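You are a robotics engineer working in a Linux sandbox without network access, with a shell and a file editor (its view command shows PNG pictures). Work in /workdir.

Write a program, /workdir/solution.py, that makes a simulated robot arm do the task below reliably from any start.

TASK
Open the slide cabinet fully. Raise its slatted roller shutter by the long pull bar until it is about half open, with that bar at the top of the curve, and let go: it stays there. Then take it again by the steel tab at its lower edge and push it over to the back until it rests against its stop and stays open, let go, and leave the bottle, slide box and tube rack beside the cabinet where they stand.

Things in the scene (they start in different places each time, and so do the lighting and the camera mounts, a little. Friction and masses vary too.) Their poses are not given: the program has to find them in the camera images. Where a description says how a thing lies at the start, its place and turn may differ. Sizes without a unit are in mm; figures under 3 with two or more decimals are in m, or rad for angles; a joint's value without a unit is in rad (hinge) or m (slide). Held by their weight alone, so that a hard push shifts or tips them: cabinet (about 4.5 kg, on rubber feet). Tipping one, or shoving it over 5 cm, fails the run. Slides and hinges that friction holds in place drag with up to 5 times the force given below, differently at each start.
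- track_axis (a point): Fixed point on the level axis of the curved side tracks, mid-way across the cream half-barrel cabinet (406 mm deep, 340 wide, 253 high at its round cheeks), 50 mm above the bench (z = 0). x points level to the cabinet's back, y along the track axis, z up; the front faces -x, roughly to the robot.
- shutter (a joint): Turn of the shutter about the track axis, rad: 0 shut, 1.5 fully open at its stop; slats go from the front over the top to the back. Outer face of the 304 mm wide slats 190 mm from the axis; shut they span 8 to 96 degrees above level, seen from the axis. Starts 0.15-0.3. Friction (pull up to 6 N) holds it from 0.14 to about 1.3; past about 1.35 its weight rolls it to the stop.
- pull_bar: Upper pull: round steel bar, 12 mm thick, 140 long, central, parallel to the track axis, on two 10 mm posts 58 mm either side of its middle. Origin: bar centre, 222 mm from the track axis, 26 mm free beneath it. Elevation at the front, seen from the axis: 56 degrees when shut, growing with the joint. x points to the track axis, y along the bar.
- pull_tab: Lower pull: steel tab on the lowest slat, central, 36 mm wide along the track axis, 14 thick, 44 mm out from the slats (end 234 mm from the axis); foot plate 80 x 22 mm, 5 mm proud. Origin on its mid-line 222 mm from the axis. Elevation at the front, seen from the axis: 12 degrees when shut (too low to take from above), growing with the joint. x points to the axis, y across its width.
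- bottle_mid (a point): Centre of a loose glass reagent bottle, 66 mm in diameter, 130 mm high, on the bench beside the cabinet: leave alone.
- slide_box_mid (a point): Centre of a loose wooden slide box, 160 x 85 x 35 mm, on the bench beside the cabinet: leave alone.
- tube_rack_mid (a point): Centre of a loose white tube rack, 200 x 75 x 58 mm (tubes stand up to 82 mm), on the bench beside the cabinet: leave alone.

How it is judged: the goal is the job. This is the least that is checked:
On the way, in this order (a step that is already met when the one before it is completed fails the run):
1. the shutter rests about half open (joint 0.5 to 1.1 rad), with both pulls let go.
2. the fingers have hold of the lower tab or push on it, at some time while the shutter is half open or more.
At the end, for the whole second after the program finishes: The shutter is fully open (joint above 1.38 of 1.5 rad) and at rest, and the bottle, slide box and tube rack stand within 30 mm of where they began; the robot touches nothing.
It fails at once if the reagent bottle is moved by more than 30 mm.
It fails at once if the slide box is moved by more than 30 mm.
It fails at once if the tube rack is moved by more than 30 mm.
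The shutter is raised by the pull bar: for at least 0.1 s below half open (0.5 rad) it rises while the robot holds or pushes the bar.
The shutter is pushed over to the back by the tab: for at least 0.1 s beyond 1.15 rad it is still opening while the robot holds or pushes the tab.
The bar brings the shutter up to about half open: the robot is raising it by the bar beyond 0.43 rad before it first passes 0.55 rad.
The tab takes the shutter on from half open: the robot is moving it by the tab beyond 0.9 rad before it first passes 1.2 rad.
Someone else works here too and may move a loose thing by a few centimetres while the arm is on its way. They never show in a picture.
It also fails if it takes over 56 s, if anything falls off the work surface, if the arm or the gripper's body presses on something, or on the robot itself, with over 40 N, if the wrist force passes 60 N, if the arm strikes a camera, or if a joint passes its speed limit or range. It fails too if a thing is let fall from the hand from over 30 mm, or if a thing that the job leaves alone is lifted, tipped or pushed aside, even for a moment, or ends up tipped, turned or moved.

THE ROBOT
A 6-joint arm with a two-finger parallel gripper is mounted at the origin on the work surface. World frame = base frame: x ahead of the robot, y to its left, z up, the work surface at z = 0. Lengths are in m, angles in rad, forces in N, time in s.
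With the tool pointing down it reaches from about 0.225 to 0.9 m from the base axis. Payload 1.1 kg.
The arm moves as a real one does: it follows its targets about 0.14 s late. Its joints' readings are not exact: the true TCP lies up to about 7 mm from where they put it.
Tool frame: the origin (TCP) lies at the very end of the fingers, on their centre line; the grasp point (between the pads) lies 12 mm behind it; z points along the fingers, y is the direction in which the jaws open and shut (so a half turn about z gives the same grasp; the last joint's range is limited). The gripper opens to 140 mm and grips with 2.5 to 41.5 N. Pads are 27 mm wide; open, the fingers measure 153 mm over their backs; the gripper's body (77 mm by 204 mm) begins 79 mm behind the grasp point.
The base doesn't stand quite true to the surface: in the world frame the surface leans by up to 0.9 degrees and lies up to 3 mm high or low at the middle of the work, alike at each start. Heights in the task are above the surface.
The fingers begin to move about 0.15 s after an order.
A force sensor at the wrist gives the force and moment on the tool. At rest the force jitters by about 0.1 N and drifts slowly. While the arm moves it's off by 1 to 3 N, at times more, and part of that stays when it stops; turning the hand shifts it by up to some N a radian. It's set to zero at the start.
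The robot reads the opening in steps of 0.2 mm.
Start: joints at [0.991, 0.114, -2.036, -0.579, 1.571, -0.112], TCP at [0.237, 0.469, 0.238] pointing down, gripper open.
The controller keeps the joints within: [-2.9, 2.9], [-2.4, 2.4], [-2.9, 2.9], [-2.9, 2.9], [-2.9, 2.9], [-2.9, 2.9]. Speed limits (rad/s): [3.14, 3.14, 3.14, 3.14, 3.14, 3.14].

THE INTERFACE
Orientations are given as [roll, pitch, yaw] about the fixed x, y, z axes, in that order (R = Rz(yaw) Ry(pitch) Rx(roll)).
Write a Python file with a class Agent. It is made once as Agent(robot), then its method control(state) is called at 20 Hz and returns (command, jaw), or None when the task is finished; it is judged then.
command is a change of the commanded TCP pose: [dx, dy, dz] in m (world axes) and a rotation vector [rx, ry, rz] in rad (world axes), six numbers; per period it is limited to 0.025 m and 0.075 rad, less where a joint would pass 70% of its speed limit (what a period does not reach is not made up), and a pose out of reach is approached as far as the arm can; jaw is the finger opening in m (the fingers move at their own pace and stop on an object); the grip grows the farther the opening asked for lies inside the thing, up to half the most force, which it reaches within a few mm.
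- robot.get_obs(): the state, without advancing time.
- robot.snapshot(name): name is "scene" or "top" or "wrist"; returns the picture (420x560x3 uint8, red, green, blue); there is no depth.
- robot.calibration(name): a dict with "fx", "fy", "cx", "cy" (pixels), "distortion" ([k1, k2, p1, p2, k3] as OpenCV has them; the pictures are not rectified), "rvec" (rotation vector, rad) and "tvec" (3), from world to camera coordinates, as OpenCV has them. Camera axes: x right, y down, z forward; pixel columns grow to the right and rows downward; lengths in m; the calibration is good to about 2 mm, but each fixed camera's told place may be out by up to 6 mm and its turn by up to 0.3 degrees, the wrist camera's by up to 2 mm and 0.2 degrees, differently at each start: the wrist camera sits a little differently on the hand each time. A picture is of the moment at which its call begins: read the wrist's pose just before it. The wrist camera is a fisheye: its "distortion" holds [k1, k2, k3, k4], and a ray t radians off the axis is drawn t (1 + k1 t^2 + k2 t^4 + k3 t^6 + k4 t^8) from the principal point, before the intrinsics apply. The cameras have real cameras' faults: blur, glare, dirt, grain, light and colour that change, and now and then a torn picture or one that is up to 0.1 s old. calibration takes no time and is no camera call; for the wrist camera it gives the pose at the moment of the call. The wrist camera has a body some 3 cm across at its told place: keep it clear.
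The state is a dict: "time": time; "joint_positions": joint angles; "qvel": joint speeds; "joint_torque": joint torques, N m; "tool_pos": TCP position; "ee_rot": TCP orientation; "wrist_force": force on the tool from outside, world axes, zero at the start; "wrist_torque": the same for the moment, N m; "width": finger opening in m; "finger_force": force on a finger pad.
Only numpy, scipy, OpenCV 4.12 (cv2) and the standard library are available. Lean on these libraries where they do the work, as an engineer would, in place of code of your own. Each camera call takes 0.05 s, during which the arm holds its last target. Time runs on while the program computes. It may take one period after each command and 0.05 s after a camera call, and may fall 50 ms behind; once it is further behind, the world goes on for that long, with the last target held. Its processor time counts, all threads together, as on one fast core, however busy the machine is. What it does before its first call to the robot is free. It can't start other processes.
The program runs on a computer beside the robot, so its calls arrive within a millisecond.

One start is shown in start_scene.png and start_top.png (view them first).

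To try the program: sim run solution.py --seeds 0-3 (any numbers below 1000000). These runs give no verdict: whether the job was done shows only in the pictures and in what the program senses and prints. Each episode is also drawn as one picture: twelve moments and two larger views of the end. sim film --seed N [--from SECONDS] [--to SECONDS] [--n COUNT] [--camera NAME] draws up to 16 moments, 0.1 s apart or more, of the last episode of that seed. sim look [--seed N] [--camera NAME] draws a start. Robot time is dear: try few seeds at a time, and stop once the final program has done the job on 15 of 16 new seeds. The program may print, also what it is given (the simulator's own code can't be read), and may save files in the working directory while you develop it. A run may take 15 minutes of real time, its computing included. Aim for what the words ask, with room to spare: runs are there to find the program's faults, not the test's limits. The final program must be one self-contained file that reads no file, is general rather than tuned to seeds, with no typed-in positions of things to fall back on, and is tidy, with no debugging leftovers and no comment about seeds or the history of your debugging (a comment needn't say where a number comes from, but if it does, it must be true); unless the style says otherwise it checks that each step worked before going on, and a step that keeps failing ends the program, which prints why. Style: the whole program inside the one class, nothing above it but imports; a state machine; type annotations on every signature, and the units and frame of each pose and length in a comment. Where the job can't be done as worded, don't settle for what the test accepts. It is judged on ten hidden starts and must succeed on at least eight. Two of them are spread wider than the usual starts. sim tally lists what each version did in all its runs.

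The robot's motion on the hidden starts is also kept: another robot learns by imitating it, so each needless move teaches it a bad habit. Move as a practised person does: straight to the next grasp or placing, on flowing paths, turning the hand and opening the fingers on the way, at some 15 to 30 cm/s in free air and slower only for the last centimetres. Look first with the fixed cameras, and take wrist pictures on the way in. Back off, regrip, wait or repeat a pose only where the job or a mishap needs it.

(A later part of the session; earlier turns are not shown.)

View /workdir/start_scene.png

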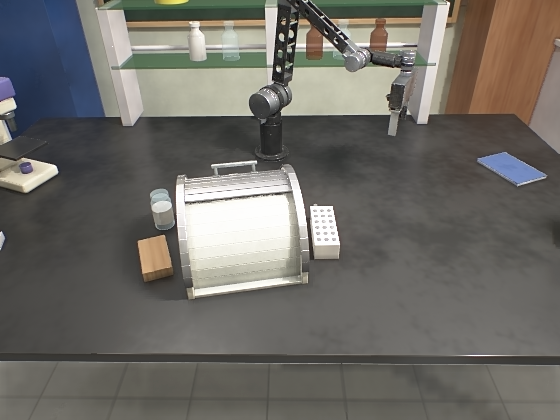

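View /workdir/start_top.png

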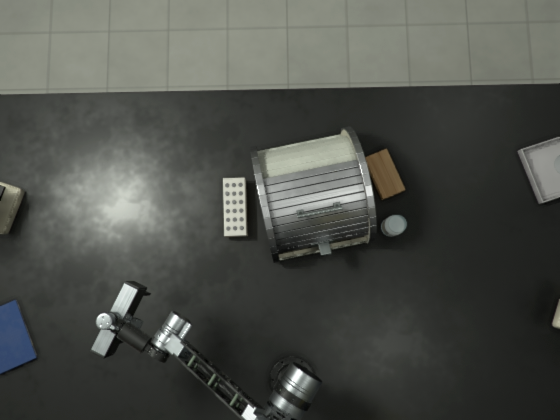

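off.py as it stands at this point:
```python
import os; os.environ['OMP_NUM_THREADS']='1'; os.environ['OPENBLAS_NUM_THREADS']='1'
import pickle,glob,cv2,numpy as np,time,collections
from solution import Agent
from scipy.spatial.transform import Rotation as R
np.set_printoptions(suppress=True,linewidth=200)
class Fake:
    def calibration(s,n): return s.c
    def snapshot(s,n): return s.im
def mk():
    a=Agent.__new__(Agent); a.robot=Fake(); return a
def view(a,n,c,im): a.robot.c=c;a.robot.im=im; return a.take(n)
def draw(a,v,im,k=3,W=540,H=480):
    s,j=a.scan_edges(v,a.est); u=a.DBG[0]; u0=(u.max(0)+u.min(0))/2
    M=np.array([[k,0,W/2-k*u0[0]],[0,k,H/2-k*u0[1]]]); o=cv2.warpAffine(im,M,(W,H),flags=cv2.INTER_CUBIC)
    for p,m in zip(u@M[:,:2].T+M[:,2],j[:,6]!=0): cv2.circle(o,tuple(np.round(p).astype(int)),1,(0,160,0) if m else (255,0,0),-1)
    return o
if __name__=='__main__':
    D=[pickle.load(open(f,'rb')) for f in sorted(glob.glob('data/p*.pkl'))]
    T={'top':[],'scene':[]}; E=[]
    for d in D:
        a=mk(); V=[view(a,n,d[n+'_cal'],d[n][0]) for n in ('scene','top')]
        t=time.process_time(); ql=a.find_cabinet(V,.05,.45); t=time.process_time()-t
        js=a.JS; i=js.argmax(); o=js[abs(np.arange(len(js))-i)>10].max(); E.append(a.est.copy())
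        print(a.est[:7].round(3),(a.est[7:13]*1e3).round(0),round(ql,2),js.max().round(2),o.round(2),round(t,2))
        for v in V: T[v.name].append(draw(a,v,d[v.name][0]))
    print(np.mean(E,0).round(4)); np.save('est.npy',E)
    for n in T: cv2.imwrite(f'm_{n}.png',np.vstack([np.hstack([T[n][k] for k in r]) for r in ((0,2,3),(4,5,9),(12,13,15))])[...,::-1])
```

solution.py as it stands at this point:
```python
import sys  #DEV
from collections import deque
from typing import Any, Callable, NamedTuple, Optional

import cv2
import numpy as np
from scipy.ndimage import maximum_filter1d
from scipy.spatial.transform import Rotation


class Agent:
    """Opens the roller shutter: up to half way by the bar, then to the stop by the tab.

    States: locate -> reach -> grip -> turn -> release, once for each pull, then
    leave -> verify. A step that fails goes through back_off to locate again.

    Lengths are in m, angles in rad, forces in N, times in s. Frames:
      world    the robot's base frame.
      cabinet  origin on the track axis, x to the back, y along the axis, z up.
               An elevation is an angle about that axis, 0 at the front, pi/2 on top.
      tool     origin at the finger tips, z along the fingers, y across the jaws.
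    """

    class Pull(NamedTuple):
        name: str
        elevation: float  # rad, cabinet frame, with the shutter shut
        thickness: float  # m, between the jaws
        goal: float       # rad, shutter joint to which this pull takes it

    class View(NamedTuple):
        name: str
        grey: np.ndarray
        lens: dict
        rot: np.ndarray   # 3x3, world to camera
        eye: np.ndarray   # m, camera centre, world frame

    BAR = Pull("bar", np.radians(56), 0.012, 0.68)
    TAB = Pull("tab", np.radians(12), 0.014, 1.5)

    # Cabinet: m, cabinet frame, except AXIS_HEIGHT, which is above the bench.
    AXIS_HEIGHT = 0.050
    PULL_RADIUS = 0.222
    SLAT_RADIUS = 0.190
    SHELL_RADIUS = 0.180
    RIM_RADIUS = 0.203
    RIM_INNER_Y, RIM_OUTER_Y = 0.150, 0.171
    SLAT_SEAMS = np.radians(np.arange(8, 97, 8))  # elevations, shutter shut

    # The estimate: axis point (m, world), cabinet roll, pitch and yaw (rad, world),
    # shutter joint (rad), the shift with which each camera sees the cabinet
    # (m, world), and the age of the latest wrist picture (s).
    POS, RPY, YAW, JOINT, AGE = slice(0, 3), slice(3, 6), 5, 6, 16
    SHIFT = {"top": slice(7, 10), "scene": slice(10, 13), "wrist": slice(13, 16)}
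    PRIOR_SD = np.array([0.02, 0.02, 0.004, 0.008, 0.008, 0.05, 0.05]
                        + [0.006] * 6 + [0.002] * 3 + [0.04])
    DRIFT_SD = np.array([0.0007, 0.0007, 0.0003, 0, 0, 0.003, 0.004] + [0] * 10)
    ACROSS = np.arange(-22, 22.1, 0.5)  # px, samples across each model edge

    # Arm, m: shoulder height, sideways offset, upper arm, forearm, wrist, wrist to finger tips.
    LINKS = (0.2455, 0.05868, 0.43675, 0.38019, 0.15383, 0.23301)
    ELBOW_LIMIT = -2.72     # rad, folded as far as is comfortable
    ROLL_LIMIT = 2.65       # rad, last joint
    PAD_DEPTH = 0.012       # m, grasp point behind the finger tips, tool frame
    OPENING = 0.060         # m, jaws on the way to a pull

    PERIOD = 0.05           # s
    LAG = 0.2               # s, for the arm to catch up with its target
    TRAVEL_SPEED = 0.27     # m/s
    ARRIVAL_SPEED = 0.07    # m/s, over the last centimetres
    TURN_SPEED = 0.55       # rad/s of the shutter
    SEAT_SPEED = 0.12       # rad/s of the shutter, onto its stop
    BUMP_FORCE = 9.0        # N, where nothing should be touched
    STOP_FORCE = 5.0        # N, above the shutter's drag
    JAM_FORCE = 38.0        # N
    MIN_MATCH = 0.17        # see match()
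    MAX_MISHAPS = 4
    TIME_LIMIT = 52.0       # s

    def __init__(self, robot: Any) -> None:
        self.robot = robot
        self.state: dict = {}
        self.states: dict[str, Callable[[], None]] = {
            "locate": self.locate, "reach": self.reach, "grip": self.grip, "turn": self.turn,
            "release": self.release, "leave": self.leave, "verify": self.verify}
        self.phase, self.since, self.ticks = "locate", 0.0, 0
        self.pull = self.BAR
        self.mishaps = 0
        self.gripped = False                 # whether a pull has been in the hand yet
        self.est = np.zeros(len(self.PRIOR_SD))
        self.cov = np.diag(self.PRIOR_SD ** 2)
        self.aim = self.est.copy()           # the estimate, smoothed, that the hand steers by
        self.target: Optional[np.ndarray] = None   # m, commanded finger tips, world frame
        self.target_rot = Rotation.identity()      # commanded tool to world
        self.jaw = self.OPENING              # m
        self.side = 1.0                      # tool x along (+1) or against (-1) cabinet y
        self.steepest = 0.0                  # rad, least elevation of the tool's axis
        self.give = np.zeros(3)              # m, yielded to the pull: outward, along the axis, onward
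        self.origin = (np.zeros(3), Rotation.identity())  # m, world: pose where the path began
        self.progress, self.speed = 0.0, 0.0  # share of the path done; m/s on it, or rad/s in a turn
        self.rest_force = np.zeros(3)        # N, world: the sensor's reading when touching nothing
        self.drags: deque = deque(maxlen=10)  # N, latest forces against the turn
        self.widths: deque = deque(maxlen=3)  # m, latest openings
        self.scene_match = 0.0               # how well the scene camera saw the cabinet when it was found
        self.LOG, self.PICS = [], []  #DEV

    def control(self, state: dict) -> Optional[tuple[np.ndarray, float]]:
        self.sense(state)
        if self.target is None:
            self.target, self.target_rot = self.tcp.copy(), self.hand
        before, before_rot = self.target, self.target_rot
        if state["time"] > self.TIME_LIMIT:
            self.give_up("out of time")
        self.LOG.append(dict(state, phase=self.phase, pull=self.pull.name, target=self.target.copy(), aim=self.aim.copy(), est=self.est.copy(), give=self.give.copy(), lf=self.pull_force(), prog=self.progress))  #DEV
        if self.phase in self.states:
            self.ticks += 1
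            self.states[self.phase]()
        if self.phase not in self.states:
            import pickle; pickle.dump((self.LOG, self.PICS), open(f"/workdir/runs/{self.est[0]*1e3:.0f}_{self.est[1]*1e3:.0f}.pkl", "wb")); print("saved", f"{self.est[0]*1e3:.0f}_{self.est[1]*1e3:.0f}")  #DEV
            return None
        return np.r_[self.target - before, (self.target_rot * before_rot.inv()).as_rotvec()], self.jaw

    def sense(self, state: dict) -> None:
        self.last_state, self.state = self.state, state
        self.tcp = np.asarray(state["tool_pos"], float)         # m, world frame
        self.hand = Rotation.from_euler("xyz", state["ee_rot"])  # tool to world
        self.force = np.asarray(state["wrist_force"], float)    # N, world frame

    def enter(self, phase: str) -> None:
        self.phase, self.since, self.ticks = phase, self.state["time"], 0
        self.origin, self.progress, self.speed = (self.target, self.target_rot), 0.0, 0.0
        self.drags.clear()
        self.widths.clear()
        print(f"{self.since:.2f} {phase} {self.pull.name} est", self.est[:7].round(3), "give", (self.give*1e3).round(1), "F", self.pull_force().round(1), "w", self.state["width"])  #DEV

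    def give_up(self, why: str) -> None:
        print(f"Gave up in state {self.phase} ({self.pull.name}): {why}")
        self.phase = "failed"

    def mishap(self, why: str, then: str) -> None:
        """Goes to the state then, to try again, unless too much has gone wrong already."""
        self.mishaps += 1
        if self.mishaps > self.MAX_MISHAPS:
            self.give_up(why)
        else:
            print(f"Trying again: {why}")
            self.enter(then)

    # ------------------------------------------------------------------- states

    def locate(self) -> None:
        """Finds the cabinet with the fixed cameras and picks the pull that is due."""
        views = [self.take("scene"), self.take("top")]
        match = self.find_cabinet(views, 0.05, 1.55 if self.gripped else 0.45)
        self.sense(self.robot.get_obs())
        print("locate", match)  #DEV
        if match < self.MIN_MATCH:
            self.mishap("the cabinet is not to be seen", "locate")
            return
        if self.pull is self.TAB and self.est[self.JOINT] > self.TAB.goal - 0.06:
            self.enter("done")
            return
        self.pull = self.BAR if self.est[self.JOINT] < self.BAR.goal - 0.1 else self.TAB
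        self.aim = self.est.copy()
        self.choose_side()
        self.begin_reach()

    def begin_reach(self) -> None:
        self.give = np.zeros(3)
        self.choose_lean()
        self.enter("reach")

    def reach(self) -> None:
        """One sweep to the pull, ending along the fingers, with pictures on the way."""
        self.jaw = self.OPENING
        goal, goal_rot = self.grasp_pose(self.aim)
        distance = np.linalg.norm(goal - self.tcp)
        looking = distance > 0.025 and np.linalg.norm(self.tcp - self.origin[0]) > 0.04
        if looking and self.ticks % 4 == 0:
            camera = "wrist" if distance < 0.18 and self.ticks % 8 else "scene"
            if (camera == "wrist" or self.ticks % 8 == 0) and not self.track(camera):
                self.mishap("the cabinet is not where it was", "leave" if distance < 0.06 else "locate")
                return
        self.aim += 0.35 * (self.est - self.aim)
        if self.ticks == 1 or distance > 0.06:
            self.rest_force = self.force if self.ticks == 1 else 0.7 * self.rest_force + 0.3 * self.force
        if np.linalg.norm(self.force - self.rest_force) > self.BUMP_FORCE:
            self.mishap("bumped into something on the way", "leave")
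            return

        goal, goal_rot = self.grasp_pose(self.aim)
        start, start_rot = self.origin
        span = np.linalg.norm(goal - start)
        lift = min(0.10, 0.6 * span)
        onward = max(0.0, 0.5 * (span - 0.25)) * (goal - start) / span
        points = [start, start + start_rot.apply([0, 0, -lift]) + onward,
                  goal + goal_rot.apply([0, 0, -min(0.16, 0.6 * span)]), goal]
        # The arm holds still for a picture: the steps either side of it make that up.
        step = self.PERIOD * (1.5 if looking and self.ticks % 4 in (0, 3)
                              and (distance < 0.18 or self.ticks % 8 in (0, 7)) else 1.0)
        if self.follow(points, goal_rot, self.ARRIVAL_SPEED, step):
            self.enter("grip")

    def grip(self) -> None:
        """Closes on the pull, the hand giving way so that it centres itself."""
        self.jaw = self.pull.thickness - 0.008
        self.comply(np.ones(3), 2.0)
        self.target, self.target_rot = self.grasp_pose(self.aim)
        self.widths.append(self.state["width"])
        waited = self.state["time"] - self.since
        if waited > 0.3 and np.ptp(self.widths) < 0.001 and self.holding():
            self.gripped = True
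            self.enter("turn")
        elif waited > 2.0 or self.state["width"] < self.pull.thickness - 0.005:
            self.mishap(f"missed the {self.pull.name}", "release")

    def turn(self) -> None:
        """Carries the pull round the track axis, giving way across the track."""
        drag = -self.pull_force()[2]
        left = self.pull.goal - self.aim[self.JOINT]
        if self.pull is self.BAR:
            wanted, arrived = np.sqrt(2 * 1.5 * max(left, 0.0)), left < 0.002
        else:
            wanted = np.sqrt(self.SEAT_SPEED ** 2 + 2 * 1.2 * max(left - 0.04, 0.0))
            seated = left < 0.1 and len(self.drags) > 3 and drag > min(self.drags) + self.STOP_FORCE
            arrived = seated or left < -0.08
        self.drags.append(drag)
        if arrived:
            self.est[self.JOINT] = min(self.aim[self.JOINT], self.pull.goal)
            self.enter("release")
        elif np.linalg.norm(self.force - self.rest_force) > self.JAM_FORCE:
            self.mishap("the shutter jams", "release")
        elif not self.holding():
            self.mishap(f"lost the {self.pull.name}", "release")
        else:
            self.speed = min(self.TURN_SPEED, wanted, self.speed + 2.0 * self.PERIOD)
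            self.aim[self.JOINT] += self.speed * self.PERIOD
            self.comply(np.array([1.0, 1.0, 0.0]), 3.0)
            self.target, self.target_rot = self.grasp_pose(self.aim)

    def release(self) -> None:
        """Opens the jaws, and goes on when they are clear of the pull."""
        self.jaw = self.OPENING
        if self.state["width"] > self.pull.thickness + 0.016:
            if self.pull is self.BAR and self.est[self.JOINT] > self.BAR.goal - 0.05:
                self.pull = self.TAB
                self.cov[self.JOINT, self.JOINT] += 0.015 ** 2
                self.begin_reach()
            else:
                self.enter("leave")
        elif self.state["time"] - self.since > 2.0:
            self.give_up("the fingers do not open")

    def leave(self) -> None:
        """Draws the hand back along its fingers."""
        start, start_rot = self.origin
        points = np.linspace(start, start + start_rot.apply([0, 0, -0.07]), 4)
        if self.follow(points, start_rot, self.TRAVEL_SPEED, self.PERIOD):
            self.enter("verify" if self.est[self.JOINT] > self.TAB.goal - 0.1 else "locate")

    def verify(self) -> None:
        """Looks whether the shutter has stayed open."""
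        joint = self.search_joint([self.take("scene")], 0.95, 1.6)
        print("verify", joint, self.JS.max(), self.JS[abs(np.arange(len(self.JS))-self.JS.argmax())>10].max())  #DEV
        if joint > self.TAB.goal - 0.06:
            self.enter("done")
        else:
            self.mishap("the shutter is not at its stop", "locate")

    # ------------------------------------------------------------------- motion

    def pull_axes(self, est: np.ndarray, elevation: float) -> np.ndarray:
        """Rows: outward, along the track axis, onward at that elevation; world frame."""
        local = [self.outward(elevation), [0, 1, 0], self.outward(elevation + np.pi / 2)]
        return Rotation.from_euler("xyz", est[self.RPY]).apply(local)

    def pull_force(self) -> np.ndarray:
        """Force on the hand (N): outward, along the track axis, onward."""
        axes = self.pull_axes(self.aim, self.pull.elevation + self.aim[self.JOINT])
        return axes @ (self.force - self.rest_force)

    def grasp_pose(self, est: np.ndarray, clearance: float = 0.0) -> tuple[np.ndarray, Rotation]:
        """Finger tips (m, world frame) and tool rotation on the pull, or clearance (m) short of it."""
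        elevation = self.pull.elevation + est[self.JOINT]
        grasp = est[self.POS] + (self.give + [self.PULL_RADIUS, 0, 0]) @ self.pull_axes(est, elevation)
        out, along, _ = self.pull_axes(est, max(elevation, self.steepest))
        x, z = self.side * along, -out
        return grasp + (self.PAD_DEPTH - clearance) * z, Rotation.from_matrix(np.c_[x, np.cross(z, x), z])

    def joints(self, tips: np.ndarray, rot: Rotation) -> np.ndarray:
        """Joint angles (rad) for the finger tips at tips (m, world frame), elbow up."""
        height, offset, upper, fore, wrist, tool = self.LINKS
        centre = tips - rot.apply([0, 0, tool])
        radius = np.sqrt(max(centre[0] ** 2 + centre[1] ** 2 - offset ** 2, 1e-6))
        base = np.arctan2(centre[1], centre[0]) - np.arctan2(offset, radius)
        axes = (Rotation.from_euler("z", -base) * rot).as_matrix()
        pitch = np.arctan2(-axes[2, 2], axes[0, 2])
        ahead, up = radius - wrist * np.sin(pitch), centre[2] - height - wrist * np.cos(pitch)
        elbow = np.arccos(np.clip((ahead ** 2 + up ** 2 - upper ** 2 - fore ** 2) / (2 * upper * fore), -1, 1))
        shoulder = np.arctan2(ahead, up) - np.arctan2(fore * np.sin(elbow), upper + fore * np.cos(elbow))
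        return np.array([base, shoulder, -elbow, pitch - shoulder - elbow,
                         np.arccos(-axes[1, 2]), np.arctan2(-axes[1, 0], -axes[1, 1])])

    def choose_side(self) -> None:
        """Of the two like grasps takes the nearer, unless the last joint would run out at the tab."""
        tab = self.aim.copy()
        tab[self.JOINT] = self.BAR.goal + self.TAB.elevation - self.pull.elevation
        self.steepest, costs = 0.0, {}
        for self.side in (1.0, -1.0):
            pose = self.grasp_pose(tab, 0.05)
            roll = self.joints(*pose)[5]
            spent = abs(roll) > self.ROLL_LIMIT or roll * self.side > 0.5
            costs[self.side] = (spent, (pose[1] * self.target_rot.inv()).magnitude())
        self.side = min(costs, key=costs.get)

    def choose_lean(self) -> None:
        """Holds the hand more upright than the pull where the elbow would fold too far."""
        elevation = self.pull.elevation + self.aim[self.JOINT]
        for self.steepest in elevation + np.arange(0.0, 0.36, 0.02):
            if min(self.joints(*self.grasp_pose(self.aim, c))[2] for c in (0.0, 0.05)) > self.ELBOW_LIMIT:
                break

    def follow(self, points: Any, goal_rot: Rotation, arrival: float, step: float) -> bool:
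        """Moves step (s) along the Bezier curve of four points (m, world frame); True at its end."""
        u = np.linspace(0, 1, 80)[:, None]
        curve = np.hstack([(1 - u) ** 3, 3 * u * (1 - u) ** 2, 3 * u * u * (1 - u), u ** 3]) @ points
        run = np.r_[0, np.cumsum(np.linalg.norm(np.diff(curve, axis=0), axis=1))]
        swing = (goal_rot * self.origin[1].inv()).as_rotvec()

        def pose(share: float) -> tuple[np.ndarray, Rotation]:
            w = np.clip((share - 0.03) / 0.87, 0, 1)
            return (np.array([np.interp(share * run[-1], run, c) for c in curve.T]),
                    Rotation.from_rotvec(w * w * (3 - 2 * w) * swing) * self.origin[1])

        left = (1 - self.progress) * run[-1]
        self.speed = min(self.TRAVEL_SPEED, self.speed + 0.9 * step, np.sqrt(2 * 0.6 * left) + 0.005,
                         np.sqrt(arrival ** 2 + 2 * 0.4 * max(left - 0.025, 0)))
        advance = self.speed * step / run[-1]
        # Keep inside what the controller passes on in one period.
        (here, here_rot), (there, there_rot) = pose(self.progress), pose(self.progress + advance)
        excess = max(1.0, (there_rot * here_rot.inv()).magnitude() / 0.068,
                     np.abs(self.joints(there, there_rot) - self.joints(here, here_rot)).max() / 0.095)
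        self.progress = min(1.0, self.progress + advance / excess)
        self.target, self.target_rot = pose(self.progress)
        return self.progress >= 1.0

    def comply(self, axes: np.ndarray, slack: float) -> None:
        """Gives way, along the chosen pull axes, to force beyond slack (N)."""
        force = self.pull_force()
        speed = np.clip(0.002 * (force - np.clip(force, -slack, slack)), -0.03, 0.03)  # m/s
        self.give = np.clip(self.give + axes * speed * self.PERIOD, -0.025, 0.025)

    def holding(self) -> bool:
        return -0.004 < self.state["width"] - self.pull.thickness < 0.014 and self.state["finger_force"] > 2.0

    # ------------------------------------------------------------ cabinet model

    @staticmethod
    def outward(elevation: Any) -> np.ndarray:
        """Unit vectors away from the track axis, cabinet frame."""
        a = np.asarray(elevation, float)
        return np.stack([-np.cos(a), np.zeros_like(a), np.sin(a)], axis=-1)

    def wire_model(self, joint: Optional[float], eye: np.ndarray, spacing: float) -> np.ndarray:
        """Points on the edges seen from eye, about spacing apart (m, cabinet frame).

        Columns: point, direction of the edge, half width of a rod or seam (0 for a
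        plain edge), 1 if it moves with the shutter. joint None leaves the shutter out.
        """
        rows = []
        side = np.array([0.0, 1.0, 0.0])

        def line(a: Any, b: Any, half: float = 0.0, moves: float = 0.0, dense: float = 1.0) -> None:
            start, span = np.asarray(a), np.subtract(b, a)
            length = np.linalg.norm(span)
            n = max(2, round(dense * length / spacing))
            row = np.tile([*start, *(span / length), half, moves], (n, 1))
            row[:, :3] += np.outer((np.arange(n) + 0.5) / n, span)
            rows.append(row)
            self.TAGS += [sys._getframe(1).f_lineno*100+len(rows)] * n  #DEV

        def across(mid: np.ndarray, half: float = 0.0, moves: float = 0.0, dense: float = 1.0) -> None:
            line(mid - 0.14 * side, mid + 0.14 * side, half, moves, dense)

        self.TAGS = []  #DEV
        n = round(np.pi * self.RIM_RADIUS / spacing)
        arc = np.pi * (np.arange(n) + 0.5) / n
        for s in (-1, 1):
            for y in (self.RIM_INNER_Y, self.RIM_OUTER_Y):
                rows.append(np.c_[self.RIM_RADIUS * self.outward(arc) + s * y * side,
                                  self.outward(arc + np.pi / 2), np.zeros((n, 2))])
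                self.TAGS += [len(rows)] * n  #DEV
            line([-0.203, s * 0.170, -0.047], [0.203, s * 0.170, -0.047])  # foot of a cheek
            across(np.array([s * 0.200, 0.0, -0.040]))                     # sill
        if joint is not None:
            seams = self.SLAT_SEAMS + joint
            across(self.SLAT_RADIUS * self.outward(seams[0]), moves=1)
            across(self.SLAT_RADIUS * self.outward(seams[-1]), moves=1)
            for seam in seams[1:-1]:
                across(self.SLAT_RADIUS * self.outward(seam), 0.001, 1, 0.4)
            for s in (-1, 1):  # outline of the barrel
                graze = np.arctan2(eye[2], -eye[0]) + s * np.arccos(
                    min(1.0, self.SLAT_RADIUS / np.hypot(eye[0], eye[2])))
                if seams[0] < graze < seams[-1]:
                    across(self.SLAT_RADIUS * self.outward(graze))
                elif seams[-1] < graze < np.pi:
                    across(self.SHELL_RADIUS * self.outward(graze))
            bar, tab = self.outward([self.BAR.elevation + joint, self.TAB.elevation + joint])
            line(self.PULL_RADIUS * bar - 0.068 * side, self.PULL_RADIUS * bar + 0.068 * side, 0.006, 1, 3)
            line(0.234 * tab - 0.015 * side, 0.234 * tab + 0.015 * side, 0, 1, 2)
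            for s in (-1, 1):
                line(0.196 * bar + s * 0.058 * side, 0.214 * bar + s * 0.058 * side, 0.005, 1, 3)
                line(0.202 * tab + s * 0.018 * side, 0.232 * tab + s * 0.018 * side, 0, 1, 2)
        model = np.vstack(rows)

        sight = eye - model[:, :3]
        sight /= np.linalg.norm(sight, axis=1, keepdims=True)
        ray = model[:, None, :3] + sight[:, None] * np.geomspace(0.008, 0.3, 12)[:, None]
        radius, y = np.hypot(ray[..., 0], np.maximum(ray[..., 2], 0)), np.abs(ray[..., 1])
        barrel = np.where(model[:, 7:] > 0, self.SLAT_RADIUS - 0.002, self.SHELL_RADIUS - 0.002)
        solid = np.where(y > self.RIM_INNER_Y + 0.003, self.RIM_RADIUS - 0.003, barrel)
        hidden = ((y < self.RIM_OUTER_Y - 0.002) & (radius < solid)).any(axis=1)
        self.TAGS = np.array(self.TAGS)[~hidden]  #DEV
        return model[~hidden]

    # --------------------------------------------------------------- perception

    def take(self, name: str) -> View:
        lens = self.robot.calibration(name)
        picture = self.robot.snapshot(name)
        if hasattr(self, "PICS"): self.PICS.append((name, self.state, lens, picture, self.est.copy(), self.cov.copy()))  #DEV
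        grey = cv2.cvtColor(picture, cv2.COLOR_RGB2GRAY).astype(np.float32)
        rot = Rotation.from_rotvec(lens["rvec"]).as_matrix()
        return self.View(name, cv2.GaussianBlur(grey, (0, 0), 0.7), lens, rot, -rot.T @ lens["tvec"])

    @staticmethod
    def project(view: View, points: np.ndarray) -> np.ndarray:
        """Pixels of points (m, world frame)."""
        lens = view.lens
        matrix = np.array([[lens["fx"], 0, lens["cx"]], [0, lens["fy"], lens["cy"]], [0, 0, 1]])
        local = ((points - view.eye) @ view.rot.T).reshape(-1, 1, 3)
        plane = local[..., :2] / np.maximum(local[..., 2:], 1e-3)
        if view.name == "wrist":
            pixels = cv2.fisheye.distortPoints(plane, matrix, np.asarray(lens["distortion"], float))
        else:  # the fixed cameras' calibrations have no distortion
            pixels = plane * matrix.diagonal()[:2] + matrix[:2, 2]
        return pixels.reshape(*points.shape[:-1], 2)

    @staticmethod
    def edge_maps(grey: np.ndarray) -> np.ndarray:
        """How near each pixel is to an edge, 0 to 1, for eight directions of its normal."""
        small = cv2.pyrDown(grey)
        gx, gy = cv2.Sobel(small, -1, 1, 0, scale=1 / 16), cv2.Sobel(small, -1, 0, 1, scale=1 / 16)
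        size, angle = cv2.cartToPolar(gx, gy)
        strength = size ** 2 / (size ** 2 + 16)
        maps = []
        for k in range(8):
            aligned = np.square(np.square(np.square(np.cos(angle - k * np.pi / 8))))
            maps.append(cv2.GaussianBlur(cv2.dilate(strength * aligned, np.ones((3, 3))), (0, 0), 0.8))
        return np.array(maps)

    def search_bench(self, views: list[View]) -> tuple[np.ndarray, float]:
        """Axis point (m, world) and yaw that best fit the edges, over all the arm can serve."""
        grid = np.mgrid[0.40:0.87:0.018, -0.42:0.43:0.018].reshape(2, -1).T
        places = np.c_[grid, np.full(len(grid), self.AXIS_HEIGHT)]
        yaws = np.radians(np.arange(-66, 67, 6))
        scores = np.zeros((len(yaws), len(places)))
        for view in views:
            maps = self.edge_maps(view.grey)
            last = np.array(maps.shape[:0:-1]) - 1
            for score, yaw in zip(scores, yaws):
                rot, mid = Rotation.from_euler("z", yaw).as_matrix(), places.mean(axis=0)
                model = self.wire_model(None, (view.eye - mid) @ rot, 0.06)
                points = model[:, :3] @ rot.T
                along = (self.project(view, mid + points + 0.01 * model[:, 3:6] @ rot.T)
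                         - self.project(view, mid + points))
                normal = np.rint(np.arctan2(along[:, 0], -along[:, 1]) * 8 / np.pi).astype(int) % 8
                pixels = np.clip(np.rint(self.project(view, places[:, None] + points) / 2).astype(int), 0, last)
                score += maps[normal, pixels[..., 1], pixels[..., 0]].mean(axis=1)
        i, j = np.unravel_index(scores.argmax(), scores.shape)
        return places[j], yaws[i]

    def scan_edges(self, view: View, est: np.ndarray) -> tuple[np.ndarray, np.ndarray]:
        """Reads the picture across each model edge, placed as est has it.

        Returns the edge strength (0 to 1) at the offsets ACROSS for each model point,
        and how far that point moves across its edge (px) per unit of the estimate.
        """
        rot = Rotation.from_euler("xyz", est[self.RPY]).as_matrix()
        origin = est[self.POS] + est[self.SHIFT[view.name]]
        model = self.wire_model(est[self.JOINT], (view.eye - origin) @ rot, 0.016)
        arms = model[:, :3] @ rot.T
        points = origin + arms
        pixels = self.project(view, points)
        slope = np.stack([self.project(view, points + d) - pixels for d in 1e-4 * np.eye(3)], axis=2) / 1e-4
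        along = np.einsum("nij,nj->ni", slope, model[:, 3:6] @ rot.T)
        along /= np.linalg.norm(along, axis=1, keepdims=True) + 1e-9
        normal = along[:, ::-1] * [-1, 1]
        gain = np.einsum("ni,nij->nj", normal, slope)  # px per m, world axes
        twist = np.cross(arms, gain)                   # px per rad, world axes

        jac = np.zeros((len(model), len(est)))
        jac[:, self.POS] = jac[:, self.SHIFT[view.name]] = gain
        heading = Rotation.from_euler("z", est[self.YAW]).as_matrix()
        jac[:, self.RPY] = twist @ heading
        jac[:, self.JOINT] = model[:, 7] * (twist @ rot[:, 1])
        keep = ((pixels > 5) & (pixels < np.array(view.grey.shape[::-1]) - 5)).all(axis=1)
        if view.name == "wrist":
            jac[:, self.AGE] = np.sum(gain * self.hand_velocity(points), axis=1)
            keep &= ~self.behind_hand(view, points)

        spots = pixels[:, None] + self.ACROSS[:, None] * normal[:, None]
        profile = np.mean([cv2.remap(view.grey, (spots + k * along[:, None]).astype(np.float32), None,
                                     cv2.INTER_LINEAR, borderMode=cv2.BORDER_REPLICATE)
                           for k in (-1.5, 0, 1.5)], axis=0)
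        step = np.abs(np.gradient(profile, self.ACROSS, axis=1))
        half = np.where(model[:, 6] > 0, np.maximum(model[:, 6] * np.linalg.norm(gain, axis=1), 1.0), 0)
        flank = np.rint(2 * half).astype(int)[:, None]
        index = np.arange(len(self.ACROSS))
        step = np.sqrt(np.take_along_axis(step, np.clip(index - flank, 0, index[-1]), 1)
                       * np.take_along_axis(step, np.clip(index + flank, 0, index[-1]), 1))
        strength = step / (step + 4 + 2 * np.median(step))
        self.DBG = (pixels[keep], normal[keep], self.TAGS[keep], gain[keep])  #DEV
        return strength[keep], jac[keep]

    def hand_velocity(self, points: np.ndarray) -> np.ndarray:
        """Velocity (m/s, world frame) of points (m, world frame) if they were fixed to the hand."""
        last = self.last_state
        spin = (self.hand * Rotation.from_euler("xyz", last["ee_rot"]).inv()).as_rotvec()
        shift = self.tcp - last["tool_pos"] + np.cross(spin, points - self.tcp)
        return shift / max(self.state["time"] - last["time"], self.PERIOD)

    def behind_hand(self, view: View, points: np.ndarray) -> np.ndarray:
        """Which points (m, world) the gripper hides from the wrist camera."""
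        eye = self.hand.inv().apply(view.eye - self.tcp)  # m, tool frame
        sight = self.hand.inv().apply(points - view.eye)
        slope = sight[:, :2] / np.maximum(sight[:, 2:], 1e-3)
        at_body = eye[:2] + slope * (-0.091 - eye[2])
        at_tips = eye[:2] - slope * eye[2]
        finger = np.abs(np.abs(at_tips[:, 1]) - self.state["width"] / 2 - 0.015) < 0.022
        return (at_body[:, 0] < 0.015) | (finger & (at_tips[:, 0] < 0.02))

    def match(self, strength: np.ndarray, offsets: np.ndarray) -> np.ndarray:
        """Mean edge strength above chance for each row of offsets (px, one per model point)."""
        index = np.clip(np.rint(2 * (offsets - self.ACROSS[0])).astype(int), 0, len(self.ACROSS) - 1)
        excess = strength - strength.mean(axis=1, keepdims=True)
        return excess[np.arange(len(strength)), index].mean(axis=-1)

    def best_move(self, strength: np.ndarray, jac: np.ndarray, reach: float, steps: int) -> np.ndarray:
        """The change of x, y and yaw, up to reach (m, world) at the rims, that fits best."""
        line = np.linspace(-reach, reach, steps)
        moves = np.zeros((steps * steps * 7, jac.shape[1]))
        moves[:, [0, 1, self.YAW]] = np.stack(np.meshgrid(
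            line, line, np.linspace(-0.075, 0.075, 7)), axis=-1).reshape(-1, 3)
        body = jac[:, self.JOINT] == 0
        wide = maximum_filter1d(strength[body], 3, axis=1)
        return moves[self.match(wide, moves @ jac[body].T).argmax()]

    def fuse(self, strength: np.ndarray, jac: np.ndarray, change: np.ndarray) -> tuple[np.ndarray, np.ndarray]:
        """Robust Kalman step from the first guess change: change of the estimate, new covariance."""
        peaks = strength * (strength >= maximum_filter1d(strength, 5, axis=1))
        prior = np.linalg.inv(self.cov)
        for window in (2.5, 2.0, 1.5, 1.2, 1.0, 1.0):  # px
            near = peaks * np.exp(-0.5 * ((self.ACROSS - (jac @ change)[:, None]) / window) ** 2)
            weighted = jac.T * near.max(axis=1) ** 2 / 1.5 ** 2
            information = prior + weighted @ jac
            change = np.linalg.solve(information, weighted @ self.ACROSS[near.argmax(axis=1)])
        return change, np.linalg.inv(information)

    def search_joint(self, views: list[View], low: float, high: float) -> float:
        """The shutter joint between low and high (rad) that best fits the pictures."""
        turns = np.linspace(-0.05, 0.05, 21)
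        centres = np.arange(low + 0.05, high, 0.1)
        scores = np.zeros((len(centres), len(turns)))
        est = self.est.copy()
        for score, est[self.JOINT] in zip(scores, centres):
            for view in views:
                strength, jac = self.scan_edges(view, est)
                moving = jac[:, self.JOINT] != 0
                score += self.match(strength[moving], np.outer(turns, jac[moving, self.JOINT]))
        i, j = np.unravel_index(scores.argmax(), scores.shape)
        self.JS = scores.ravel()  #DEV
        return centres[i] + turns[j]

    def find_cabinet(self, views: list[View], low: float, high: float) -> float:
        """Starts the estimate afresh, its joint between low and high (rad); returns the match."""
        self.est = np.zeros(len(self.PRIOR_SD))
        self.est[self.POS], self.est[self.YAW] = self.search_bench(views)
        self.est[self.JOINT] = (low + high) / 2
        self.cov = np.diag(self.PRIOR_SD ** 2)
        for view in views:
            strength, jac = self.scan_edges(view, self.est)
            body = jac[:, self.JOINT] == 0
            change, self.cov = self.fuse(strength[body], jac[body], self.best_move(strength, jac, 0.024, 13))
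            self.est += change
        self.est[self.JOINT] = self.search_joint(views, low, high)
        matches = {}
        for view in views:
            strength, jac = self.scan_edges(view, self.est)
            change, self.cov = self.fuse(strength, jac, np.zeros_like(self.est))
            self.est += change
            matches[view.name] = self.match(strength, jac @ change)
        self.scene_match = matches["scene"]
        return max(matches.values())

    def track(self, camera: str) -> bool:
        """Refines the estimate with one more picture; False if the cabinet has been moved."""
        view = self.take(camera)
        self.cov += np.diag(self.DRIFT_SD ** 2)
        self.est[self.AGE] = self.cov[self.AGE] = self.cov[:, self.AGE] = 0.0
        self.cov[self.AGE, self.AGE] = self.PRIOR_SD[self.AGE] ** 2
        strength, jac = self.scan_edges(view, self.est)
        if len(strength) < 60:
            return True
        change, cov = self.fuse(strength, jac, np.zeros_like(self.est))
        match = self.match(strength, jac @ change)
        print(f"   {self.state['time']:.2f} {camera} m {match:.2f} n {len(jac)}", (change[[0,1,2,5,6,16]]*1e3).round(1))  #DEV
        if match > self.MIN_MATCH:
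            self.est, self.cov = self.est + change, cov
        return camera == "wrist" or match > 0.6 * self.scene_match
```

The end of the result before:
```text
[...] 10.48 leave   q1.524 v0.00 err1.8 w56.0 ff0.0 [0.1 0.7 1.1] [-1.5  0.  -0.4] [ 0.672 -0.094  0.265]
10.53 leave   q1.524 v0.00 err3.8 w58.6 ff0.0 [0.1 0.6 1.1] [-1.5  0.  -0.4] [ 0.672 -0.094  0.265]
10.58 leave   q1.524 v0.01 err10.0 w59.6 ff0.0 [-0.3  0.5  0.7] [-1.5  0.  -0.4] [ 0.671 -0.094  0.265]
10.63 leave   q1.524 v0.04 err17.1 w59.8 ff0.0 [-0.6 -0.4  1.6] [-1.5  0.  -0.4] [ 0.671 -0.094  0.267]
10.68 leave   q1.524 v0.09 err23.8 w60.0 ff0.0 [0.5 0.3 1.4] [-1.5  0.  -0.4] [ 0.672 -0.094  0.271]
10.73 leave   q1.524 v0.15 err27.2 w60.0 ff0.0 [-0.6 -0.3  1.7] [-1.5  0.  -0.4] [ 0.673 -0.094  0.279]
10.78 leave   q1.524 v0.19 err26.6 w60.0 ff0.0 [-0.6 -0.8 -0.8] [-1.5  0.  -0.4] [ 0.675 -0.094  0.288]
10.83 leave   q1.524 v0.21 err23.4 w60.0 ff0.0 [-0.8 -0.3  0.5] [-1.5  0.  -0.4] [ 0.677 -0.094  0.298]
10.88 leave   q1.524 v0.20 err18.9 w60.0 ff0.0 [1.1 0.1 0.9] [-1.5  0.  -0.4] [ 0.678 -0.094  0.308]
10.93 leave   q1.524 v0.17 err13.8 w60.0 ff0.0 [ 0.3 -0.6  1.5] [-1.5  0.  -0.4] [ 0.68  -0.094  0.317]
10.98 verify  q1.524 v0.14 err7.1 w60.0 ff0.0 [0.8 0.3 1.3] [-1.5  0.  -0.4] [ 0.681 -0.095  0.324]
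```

```bash
cd /workdir; python3 - <<'E'
s=open('solution.py').read()
def rep(a,b,n=1):
    global s
    assert s.count(a)>=1,a
    s=s.replace(a,b)
def between(a,b,new):
    global s
    i=s.index(a); j=s.index(b,i) if b else len(s); s=s[:i]+new+s[j:]
between("    # The estimate: axis","    ACROSS =",'''    # The estimate: axis point (m, world), cabinet yaw (rad, world), shutter joint (rad),
    # the shift with which each camera sees the cabinet (m, world), and the age of the
    # latest wrist picture (s).
    POS, YAW, JOINT, AGE = slice(0, 3), 3, 4, 14
    SHIFT = {"top": slice(5, 8), "scene": slice(8, 11), "wrist": slice(11, 14)}
    PRIOR_SD = np.array([0.02, 0.02, 0.004, 0.05, 0.05] + [0.006] * 6 + [0.002] * 3 + [0.04])
    DRIFT_SD = np.array([0.001, 0.001, 0.0003, 0.004, 0.005] + [0] * 10)  # per picture
''')
rep('Rotation.from_euler("xyz", est[self.RPY])','Rotation.from_euler("z", est[self.YAW])')
rep('''        heading = Rotation.from_euler("z", est[self.YAW]).as_matrix()
        jac[:, self.RPY] = twist @ heading
''','''        jac[:, self.YAW] = twist[:, 2]
''')
rep("est[:7]","est[:5]"); rep("[0,1,2,5,6,16]","[0,1,2,3,4,14]")
rep('''        grey = cv2.cvtColor(picture, cv2.COLOR_RGB2GRAY).astype(np.float32)
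''','''        grey = cv2.cvtColor(picture, cv2.COLOR_RGB2GRAY).astype(np.float32)
        matrix = np.array([[lens["fx"], 0, lens["cx"]], [0, lens["fy"], lens["cy"]], [0, 0, 1]])
        distortion = np.asarray(lens["distortion"], float)
        if name != "wrist" and distortion.any():
            grey = cv2.undistort(grey, matrix, distortion)
''')
rep("(0, 0), 0.7), lens, rot, -rot.T","(0, 0), 0.7), matrix, distortion,\n                         rot, -rot.T")
rep('''        grey: np.ndarray
        lens: dict
''','''        grey: np.ndarray  # rectified, except for the wrist's fisheye
        matrix: np.ndarray
        distortion: np.ndarray
''')
between("        lens = view.lens","        local =","")
between("            pixels = cv2.fisheye","        return pixels.reshape",'''            pixels = cv2.fisheye.distortPoints(plane, view.matrix, view.distortion)
        else:
            pixels = plane * view.matrix.diagonal()[:2] + view.matrix[:2, 2]
''')
between("    def reach(self)","    def turn(self)",'''    def reach(self) -> None:
        """One sweep to the pull, ending along the fingers, with pictures on the way."""
        # The arm holds still for a picture: the steps either side of it make that up.
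        step = self.PERIOD
        distance = np.linalg.norm(self.grasp_pose(self.aim)[0] - self.tcp)
        if self.camera_due:
            camera, self.camera_due, step = self.camera_due, "", 1.5 * step
            if not self.track(camera):
                self.mishap("the cabinet is not as it was", "leave" if distance < 0.08 else "locate")
                return
        elif self.looks and distance < self.looks[0][0]:
            self.camera_due, step = self.looks.pop(0)[1], 1.5 * step
        self.aim += 0.35 * (self.est - self.aim)
        if np.linalg.norm(self.force - self.rest_force) > self.BUMP_FORCE:
            self.mishap("bumped into something on the way", "leave")
            return
        if distance > 0.05:
            self.rest_force = 0.8 * self.rest_force + 0.2 * self.force

        goal, goal_rot = self.grasp_pose(self.aim)
        start, start_rot = self.origin
        span = np.linalg.norm(goal - start)
        aside = np.linalg.norm(start_rot.inv().apply(goal - start)[:2])
        onward = max(0.0, 0.5 * (span - 0.25)) * (goal - start) / span
        points = [start, start + start_rot.apply([0, 0, -min(0.10, 0.65 * aside)]) + onward,
                  goal + goal_rot.apply([0, 0, -min(0.18, 0.65 * span)]), goal]
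        left = self.follow(points, goal_rot, self.ARRIVAL_SPEED, step)
        self.jaw = self.OPENING if left > 0.005 else self.pull.thickness - self.SQUEEZE
        if left == 0:
            self.enter("grip")

    def grip(self) -> None:
        """Closes on the pull, the hand giving way so that it centres itself."""
        self.jaw = self.pull.thickness - self.SQUEEZE
        self.comply(np.ones(3), 2.0)
        self.target, self.target_rot = self.grasp_pose(self.aim)
        waited = self.state["time"] - self.since
        firm = self.holding() and self.state["finger_force"] > 12.0
        if firm and (abs(self.pull_force()[2]) < 6.0 or waited > 1.2):
            self.gripped = True
            self.enter("turn")
        elif waited > 2.0 or self.state["width"] < self.pull.thickness - 0.005:
            self.mishap(f"missed the {self.pull.name}", "release")

''')
rep('''        self.choose_lean()
''','''        self.rest_force = self.force
        self.choose_lean()
        distance = np.linalg.norm(self.grasp_pose(self.aim)[0] - self.tcp)
        self.looks, self.camera_due = [look for look in self.LOOKS if look[0] < distance], ""
''')
rep('''        self.widths: deque = deque(maxlen=3)  # m, latest openings
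''','''        self.looks: list[tuple[float, str]] = []  # those of LOOKS still to come
        self.camera_due = ""
''')
rep("        self.widths.clear()\n","")
rep('''    OPENING = 0.060         # m, jaws on the way to a pull
''','''    OPENING = 0.060         # m, jaws on the way to a pull
    SQUEEZE = 0.008         # m, jaws ordered this far inside a pull
    # Pictures on the way to a pull: distance still to go (m), camera.
    LOOKS = ((0.25, "scene"), (0.11, "wrist"), (0.065, "wrist"), (0.04, "scene"))
''')
rep("SEAT_SPEED = 0.12 ","SEAT_SPEED = 0.08 ")
rep("LAG = 0.2               # s, for the arm to catch up with its target","LAG = 0.2               # s, by which the target runs ahead of the sensed pose")
rep("max(left - 0.04, 0.0)","max(left - 0.02, 0.0)")
rep("left < 0.1 and len","left < 0.05 and len")
rep('''            self.est[self.JOINT] = min(self.aim[self.JOINT], self.pull.goal)
''','''            if self.pull is self.TAB:  # take the push off the stop
                self.aim[self.JOINT] -= self.speed * self.LAG
                self.target, self.target_rot = self.grasp_pose(self.aim)
            self.est[self.JOINT] = self.aim[self.JOINT]
''')
rep('''        if self.state["width"] > self.pull.thickness + 0.016:
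''','''        if self.state["width"] > self.pull.thickness + 0.008 and self.state["finger_force"] < 1.0:
''')
rep("and goes on when they are clear of","and goes on when they are off")
rep("self.TRAVEL_SPEED, self.PERIOD):","self.TRAVEL_SPEED, self.PERIOD) == 0:")
rep('''step: float) -> bool:
        """Moves step (s) along the Bezier curve of four points (m, world frame); True at its end."""''','''step: float) -> float:
        """Moves for step (s) along the Bezier curve of four points (m, world frame).

        Slows to arrival (m/s) for the last centimetres. Returns the way left (m).
        """''')
rep("return self.progress >= 1.0","return (1 - self.progress) * run[-1]")
rep("self.phase, self.since, self.ticks = \"locate\", 0.0, 0","self.phase, self.since = \"locate\", 0.0  # the state, and when (s) it began")
rep('self.phase, self.since, self.ticks = phase, self.state["time"], 0','self.phase, self.since = phase, self.state["time"]')
rep("            self.ticks += 1\n","")
open('solution.py','w').write(s)
E
sed -i 's/j\[:,6\]/j[:,4]/' off.py
cat > off4.py <<'E'
from off import *
D=[pickle.load(open(f,'rb')) for f in sorted(glob.glob('data/p*.pkl'))]
rng=np.random.default_rng(0)
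for d in D:
    def go(sc,tp):
        a=mk(); V=[view(a,'scene',d['scene_cal'],sc),view(a,'top',d['top_cal'],tp)]; m=a.find_cabinet(V,.05,.45); return a,m
    a,m=go(d['scene'][0],d['top'][0]); e=a.est[:5].copy(); out=[e.round(3)]
    W=np.full_like(d['top'][0],255); torn=d['scene'][0].copy(); torn[220:]=np.roll(torn[220:],14,1)
    for sc,tp in ((d['scene'][1],d['top'][1]),(W,d['top'][0]),(d['scene'][0],W),(torn,d['top'][0])):
        b,m=go(sc,tp); out+=[((b.est[:5]-e)*1e3).round().astype(int),round(float(m),2)]
    # moved cabinet
    v=view(a,'scene',d['scene_cal'],d['scene'][1]); r=[]
    for dist in (0,.01,.02,.03):
        ms=[]
        for t in np.arange(8)*np.pi/4:
            x=a.est.copy(); x[:2]+=dist*np.array([np.cos(t),np.sin(t)]); s,j=a.scan_edges(v,x); c,_=a.fuse(s,j,0*x); ms.append(a.match(s,j@c)/a.scene_match)
        r.append(round(float(max(ms)),2))
    print(*out,r)
E
python3 off4.py
```

```bash
cd /workdir; cat > off5.py <<'E'
# kinematic dry run over a wide range of cabinet poses: clearance, joint ranges, time
from off import *
import builtins,itertools,solution
solution.print=lambda *a,**k:None
def run(p,q0):
    a=Agent(Fake()); a.track=lambda c:True; t=0;q=q0
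    tcp=np.array([.2363,.4679,.2374]); rot=R.from_euler('xyz',[np.pi,0,1.103]); w=.14
    st=lambda:dict(time=t,tool_pos=tcp,ee_rot=rot.as_euler('xyz'),wrist_force=np.zeros(3),width=w,finger_force=20. if w<.0145 else 0.)
    a.sense(st()); a.target,a.target_rot=tcp.copy(),rot; a.est[:5]=[p[0],p[1],.05,p[2],q0]; a.aim=a.est.copy(); a.choose_side(); a.begin_reach()
    J=[];clear=1;pc=1;Rz=R.from_euler('z',p[2]);lean=0
    while a.phase not in('verify','failed'):
        c,jaw=a.control(st()); t+=.05; tcp=a.target;rot=a.target_rot; w=max(np.clip(jaw,w-.01,w+.01),a.pull.thickness)
        assert np.linalg.norm(c[:3])<.025 and np.linalg.norm(c[3:])<.075,(p,c)
        J.append(a.joints(tcp,rot)); lean=max(lean,a.steepest-a.pull.elevation-a.aim[4])
        if a.phase=='reach':
            F=np.array([[x,s*(w/2+y),z] for x in(-.0135,.0135) for s in(-1,1) for y in(0,.007) for z in (0,-.01,-.02,-.04)]+[[x,y,-.091] for x in(-.04,.04) for y in(-.1,0,.1)])
            X=Rz.inv().apply(tcp+rot.apply(F)-[p[0],p[1],.05]); r=np.hypot(X[:,0],X[:,2]); y=abs(X[:,1])
            clear=min(clear,np.hypot(np.maximum(r-.203,0),np.maximum(abs(y-.16)-.011,0)).min(),np.hypot(np.maximum(r-.19,0),np.maximum(y-.15,0)).min())
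            for P,rad,hl,th in((a.BAR,[.222],.07,.006),(a.TAB,[.2,.21,.22,.228],.018,.007)):
                for rr in rad:
                    if w>.04: pc=min(pc,(np.hypot(np.linalg.norm((X-rr*a.outward(P.elevation+a.aim[4]))[:,[0,2]],axis=1),np.maximum(y-hl,0))-th).min())
    J=np.array(J); return f"side{a.side:+.0f} t{t:.1f} clear{clear*1e3:.0f} pull{pc*1e3:.0f} lean{lean:.2f} q3 {J[:,2].min():.2f} q4 {J[:,3].min():.2f} q5 {J[:,4].min():.2f} {J[:,4].max():.2f} q6 {J[:,5].min():.2f} {J[:,5].max():.2f} dq {abs(np.diff(J,axis=0)).max():.3f}"
for p in itertools.product((.48,.55,.76),(-.25,0,.3),(-.85,-.3,.3,.9)): print(p,run(p,.15))
E
python3 off5.py
```

```text
[0.655 0.167 0.05  0.666 0.188] [0 0 0 0 1] 0.36 [-3  6  1 -1 -2] 0.31 [ 6 -7 -1  1  4] 0.36 [-4  3 -1 19 -6] 0.28 [0.98, 0.55, 0.54, 0.39]
[ 0.641  0.235  0.054 -0.252  0.188] [ 0  0  0  0 -1] 0.42 [-2 -3 -2  0 -2] 0.31 [ 2  2 -1  0  1] 0.43 [-7  3 -2  3  7] 0.34 [0.99, 0.56, 0.53, 0.24]
[0.598 0.178 0.052 0.573 0.277] [0 0 0 0 1] 0.4 [-3  0  2  1 -3] 0.28 [ 4  1 -2 -1  3] 0.4 [-3  1 -1  1  1] 0.28 [1.0, 0.56, 0.51, 0.33]
[0.62  0.011 0.052 0.079 0.177] [-1  0  0 -1 -2] 0.42 [ -2   2  -1   0 -24] 0.24 [ 4 -2 -1  1  4] 0.43 [ 0  0  0 -1 -2] 0.34 [1.0, 0.67, 0.67, 0.38]
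[ 0.646 -0.131  0.051 -0.485  0.231] [0 0 0 0 0] 0.4 [-2 -2  1 -3 10] 0.31 [ 2  2 -1  2 -3] 0.4 [-1 -1  0  3 -6] 0.28 [1.01, 0.53, 0.4, 0.28]
[0.668 0.241 0.051 0.186 0.196] [ 0  0  0 -1 -2] 0.39 [-1  1  2  0 -6] 0.33 [ 3 -2 -2 -1  2] 0.4 [  0   4  -3  29 -13] 0.26 [0.96, 0.62, 0.52, 0.31]
[ 0.664  0.219  0.053 -0.316  0.157] [0 0 0 0 0] 0.45 [  4   1   0  -1 -13] 0.26 [-2 -1 -2  0 14] 0.44 [ 1  0  0 -2 -4] 0.33 [0.98, 0.55, 0.42, 0.25]
[ 0.675 -0.151  0.051 -0.176  0.238] [0 0 0 1 3] 0.36 [-3  2  0 -1 11] 0.26 [ 5 -1 -1  1 -3] 0.34 [-6 -1 -2  2 15] 0.27 [1.07, 0.66, 0.55, 0.33]
[ 0.625  0.204  0.052 -0.288  0.224] [0 0 0 0 0] 0.41 [-4  2  0  3  4] 0.33 [ 3 -1 -1  6  2] 0.39 [-2  0  0 -7  9] 0.33 [1.03, 0.57, 0.63, 0.27]
[ 0.639 -0.094  0.054  0.015  0.273] [0 0 0 0 0] 0.37 [   3   -1   -2    2 -149] 0.32 [-3  1 -1 -1  9] 0.37 [-1  0  0  0  3] 0.31 [0.99, 0.62, 0.69, 0.5]
[ 0.55  -0.136  0.051 -0.544  0.236] [0 0 0 0 2] 0.38 [  3  -2   2  -8 -11] 0.28 [-4  2 -2  3  3] 0.38 [ 0 -1  0  1 -5] 0.27 [0.99, 0.65, 0.51, 0.38]
[ 0.67  -0.016  0.052 -0.268  0.157] [ 0  0  0 -3  3] 0.35 [ -2   1  -1 -10  -2] 0.34 [ 3 -2 -1  5  5] 0.36 [  4  29  -1 -12  10] 0.2 [0.97, 0.5, 0.5, 0.16]
[ 0.636  0.001  0.052 -0.295  0.245] [ 0  0  0  0 -1] 0.35 [   0   -1   -2   -9 -152] 0.29 [ 1  0 -1  4  2] 0.3 [-3  0 -1  3  3] 0.28 [1.16, 0.71, 0.53, 0.26]
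[ 0.597 -0.135  0.051 -0.406  0.158] [1 0 0 1 1] 0.42 [ 0 -2  1 -6 -2] 0.33 [ 0  2 -2  2  3] 0.39 [  4  -1   0   0 -11] 0.32 [1.02, 0.75, 0.43, 0.42]
[ 0.682 -0.065  0.053  0.004  0.301] [ 0  0  0  0 -1] 0.38 [-3 -1  0  3 -5] 0.28 [ 4  2 -1 -1  3] 0.38 [-3  0  0  3  2] 0.31 [1.01, 0.72, 0.77, 0.5]
[0.706 0.055 0.052 0.76  0.249] [0 0 0 0 0] 0.37 [   5    0    0   -3 -146] 0.31 [-6  1 -2  1  2] 0.37 [-10  11   0   4  -8] 0.29 [1.02, 0.62, 0.58, 0.52]
```

```text
(0.48, -0.25, -0.85) side+1 t9.9 clear21 pull15 lean0.04 q3 -2.71 q4 -1.84 q5 1.27 1.62 q6 -1.36 -0.12 dq 0.095
(0.48, -0.25, -0.3) side+1 t9.9 clear18 pull15 lean0.14 q3 -2.72 q4 -1.58 q5 1.43 1.84 q6 -2.05 -0.11 dq 0.095
(0.48, -0.25, 0.3) side-1 t10.2 clear21 pull15 lean0.00 q3 -2.47 q4 -1.02 q5 1.42 2.25 q6 -0.19 0.82 dq 0.074
(0.48, -0.25, 0.9) side+1 t14.0 clear21 pull15 lean0.00 q3 -2.40 q4 -0.58 q5 1.36 2.18 q6 -3.14 3.14 dq 6.282
(0.48, 0, -0.85) side+1 t8.9 clear21 pull15 lean0.00 q3 -2.57 q4 -1.21 q5 0.91 1.70 q6 -0.98 -0.11 dq 0.074
(0.48, 0, -0.3) side+1 t9.0 clear14 pull15 lean0.32 q3 -2.71 q4 -1.28 q5 1.33 1.60 q6 -1.43 -0.11 dq 0.090
(0.48, 0, 0.3) side+1 t9.2 clear15 pull15 lean0.28 q3 -2.72 q4 -1.14 q5 1.47 1.85 q6 -2.31 -0.11 dq 0.095
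(0.48, 0, 0.9) side-1 t9.5 clear21 pull15 lean0.00 q3 -2.48 q4 -0.74 q5 1.40 2.25 q6 -0.18 0.72 dq 0.075
(0.48, 0.3, -0.85) side+1 t8.2 clear21 pull15 lean0.00 q3 -2.04 q4 -0.58 q5 0.91 1.77 q6 -0.44 0.31 dq 0.069
(0.48, 0.3, -0.3) side+1 t8.2 clear21 pull15 lean0.00 q3 -2.39 q4 -1.27 q5 0.93 1.70 q6 -0.94 -0.11 dq 0.077
(0.48, 0.3, 0.3) side+1 t8.5 clear21 pull15 lean0.02 q3 -2.70 q4 -1.96 q5 1.38 1.60 q6 -1.44 -0.11 dq 0.096
(0.48, 0.3, 0.9) side+1 t8.8 clear21 pull15 lean0.00 q3 -2.69 q4 -1.73 q5 1.49 2.06 q6 -2.30 -0.11 dq 0.097
(0.55, -0.25, -0.85) side+1 t10.0 clear21 pull15 lean0.00 q3 -2.55 q4 -1.83 q5 1.21 1.63 q6 -1.30 -0.12 dq 0.096
(0.55, -0.25, -0.3) side+1 t10.1 clear21 pull15 lean0.00 q3 -2.65 q4 -1.95 q5 1.44 1.83 q6 -1.91 -0.12 dq 0.096
(0.55, -0.25, 0.3) side-1 t10.2 clear21 pull15 lean0.00 q3 -2.39 q4 -1.19 q5 1.43 2.23 q6 -0.21 0.87 dq 0.072
(0.55, -0.25, 0.9) side-1 t10.4 clear21 pull15 lean0.00 q3 -2.28 q4 -0.58 q5 1.36 2.21 q6 -0.42 0.32 dq 0.068
(0.55, 0, -0.85) side+1 t9.0 clear21 pull15 lean0.00 q3 -2.43 q4 -1.28 q5 0.93 1.70 q6 -0.95 -0.12 dq 0.072
(0.55, 0, -0.3) side+1 t9.2 clear21 pull15 lean0.06 q3 -2.71 q4 -1.84 q5 1.35 1.61 q6 -1.41 -0.11 dq 0.095
(0.55, 0, 0.3) side+1 t9.4 clear21 pull15 lean0.04 q3 -2.72 q4 -1.69 q5 1.48 2.01 q6 -2.25 -0.12 dq 0.095
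(0.55, 0, 0.9) side-1 t9.6 clear21 pull15 lean0.00 q3 -2.36 q4 -0.87 q5 1.40 2.25 q6 -0.20 0.72 dq 0.073
(0.55, 0.3, -0.85) side+1 t8.4 clear21 pull15 lean0.00 q3 -2.04 q4 -0.59 q5 0.90 1.77 q6 -0.47 0.19 dq 0.069
(0.55, 0.3, -0.3) side+1 t8.4 clear21 pull15 lean0.00 q3 -2.29 q4 -1.35 q5 0.97 1.70 q6 -0.97 -0.11 dq 0.083
(0.55, 0.3, 0.3) side+1 t8.7 clear21 pull15 lean0.00 q3 -2.58 q4 -1.96 q5 1.42 1.59 q6 -1.48 -0.11 dq 0.096
(0.55, 0.3, 0.9) side+1 t8.8 clear21 pull15 lean0.00 q3 -2.52 q4 -1.66 q5 1.48 2.07 q6 -2.31 -0.11 dq 0.095
(0.76, -0.25, -0.85) side+1 t10.3 clear21 pull15 lean0.00 q3 -2.09 q4 -1.51 q5 1.16 1.66 q6 -1.17 -0.12 dq 0.096
(0.76, -0.25, -0.3) side+1 t10.5 clear21 pull15 lean0.00 q3 -2.18 q4 -1.73 q5 1.45 1.66 q6 -1.68 -0.12 dq 0.111
(0.76, -0.25, 0.3) side+1 t10.5 clear21 pull15 lean0.00 q3 -2.24 q4 -1.31 q5 1.44 2.13 q6 -2.46 -0.12 dq 0.096
(0.76, -0.25, 0.9) side-1 t10.7 clear21 pull15 lean0.00 q3 -2.17 q4 -0.58 q5 1.37 2.25 q6 -0.37 0.41 dq 0.070
(0.76, 0, -0.85) side+1 t9.6 clear21 pull15 lean0.00 q3 -2.04 q4 -1.20 q5 0.97 1.71 q6 -0.90 -0.12 dq 0.085
(0.76, 0, -0.3) side+1 t9.7 clear21 pull15 lean0.00 q3 -2.20 q4 -1.73 q5 1.35 1.61 q6 -1.38 -0.12 dq 0.096
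(0.76, 0, 0.3) side+1 t9.9 clear21 pull15 lean0.00 q3 -2.21 q4 -1.66 q5 1.50 1.93 q6 -2.06 -0.12 dq 0.096
(0.76, 0, 0.9) side-1 t10.0 clear21 pull15 lean0.00 q3 -2.09 q4 -0.95 q5 1.40 2.23 q6 -0.25 0.71 dq 0.071
(0.76, 0.3, -0.85) side+1 t9.0 clear21 pull15 lean0.00 q3 -2.04 q4 -0.59 q5 0.89 1.76 q6 -0.54 -0.08 dq 0.071
(0.76, 0.3, -0.3) side+1 t9.0 clear21 pull15 lean0.00 q3 -2.04 q4 -1.34 q5 1.07 1.68 q6 -1.04 -0.12 dq 0.102
(0.76, 0.3, 0.3) side+1 t9.3 clear21 pull15 lean0.00 q3 -2.09 q4 -1.71 q5 1.46 1.57 q6 -1.57 -0.12 dq 0.113
(0.76, 0.3, 0.9) side+1 t9.3 clear21 pull15 lean0.00 q3 -2.04 q4 -1.39 q5 1.46 2.07 q6 -2.32 -0.12 dq 0.160
```

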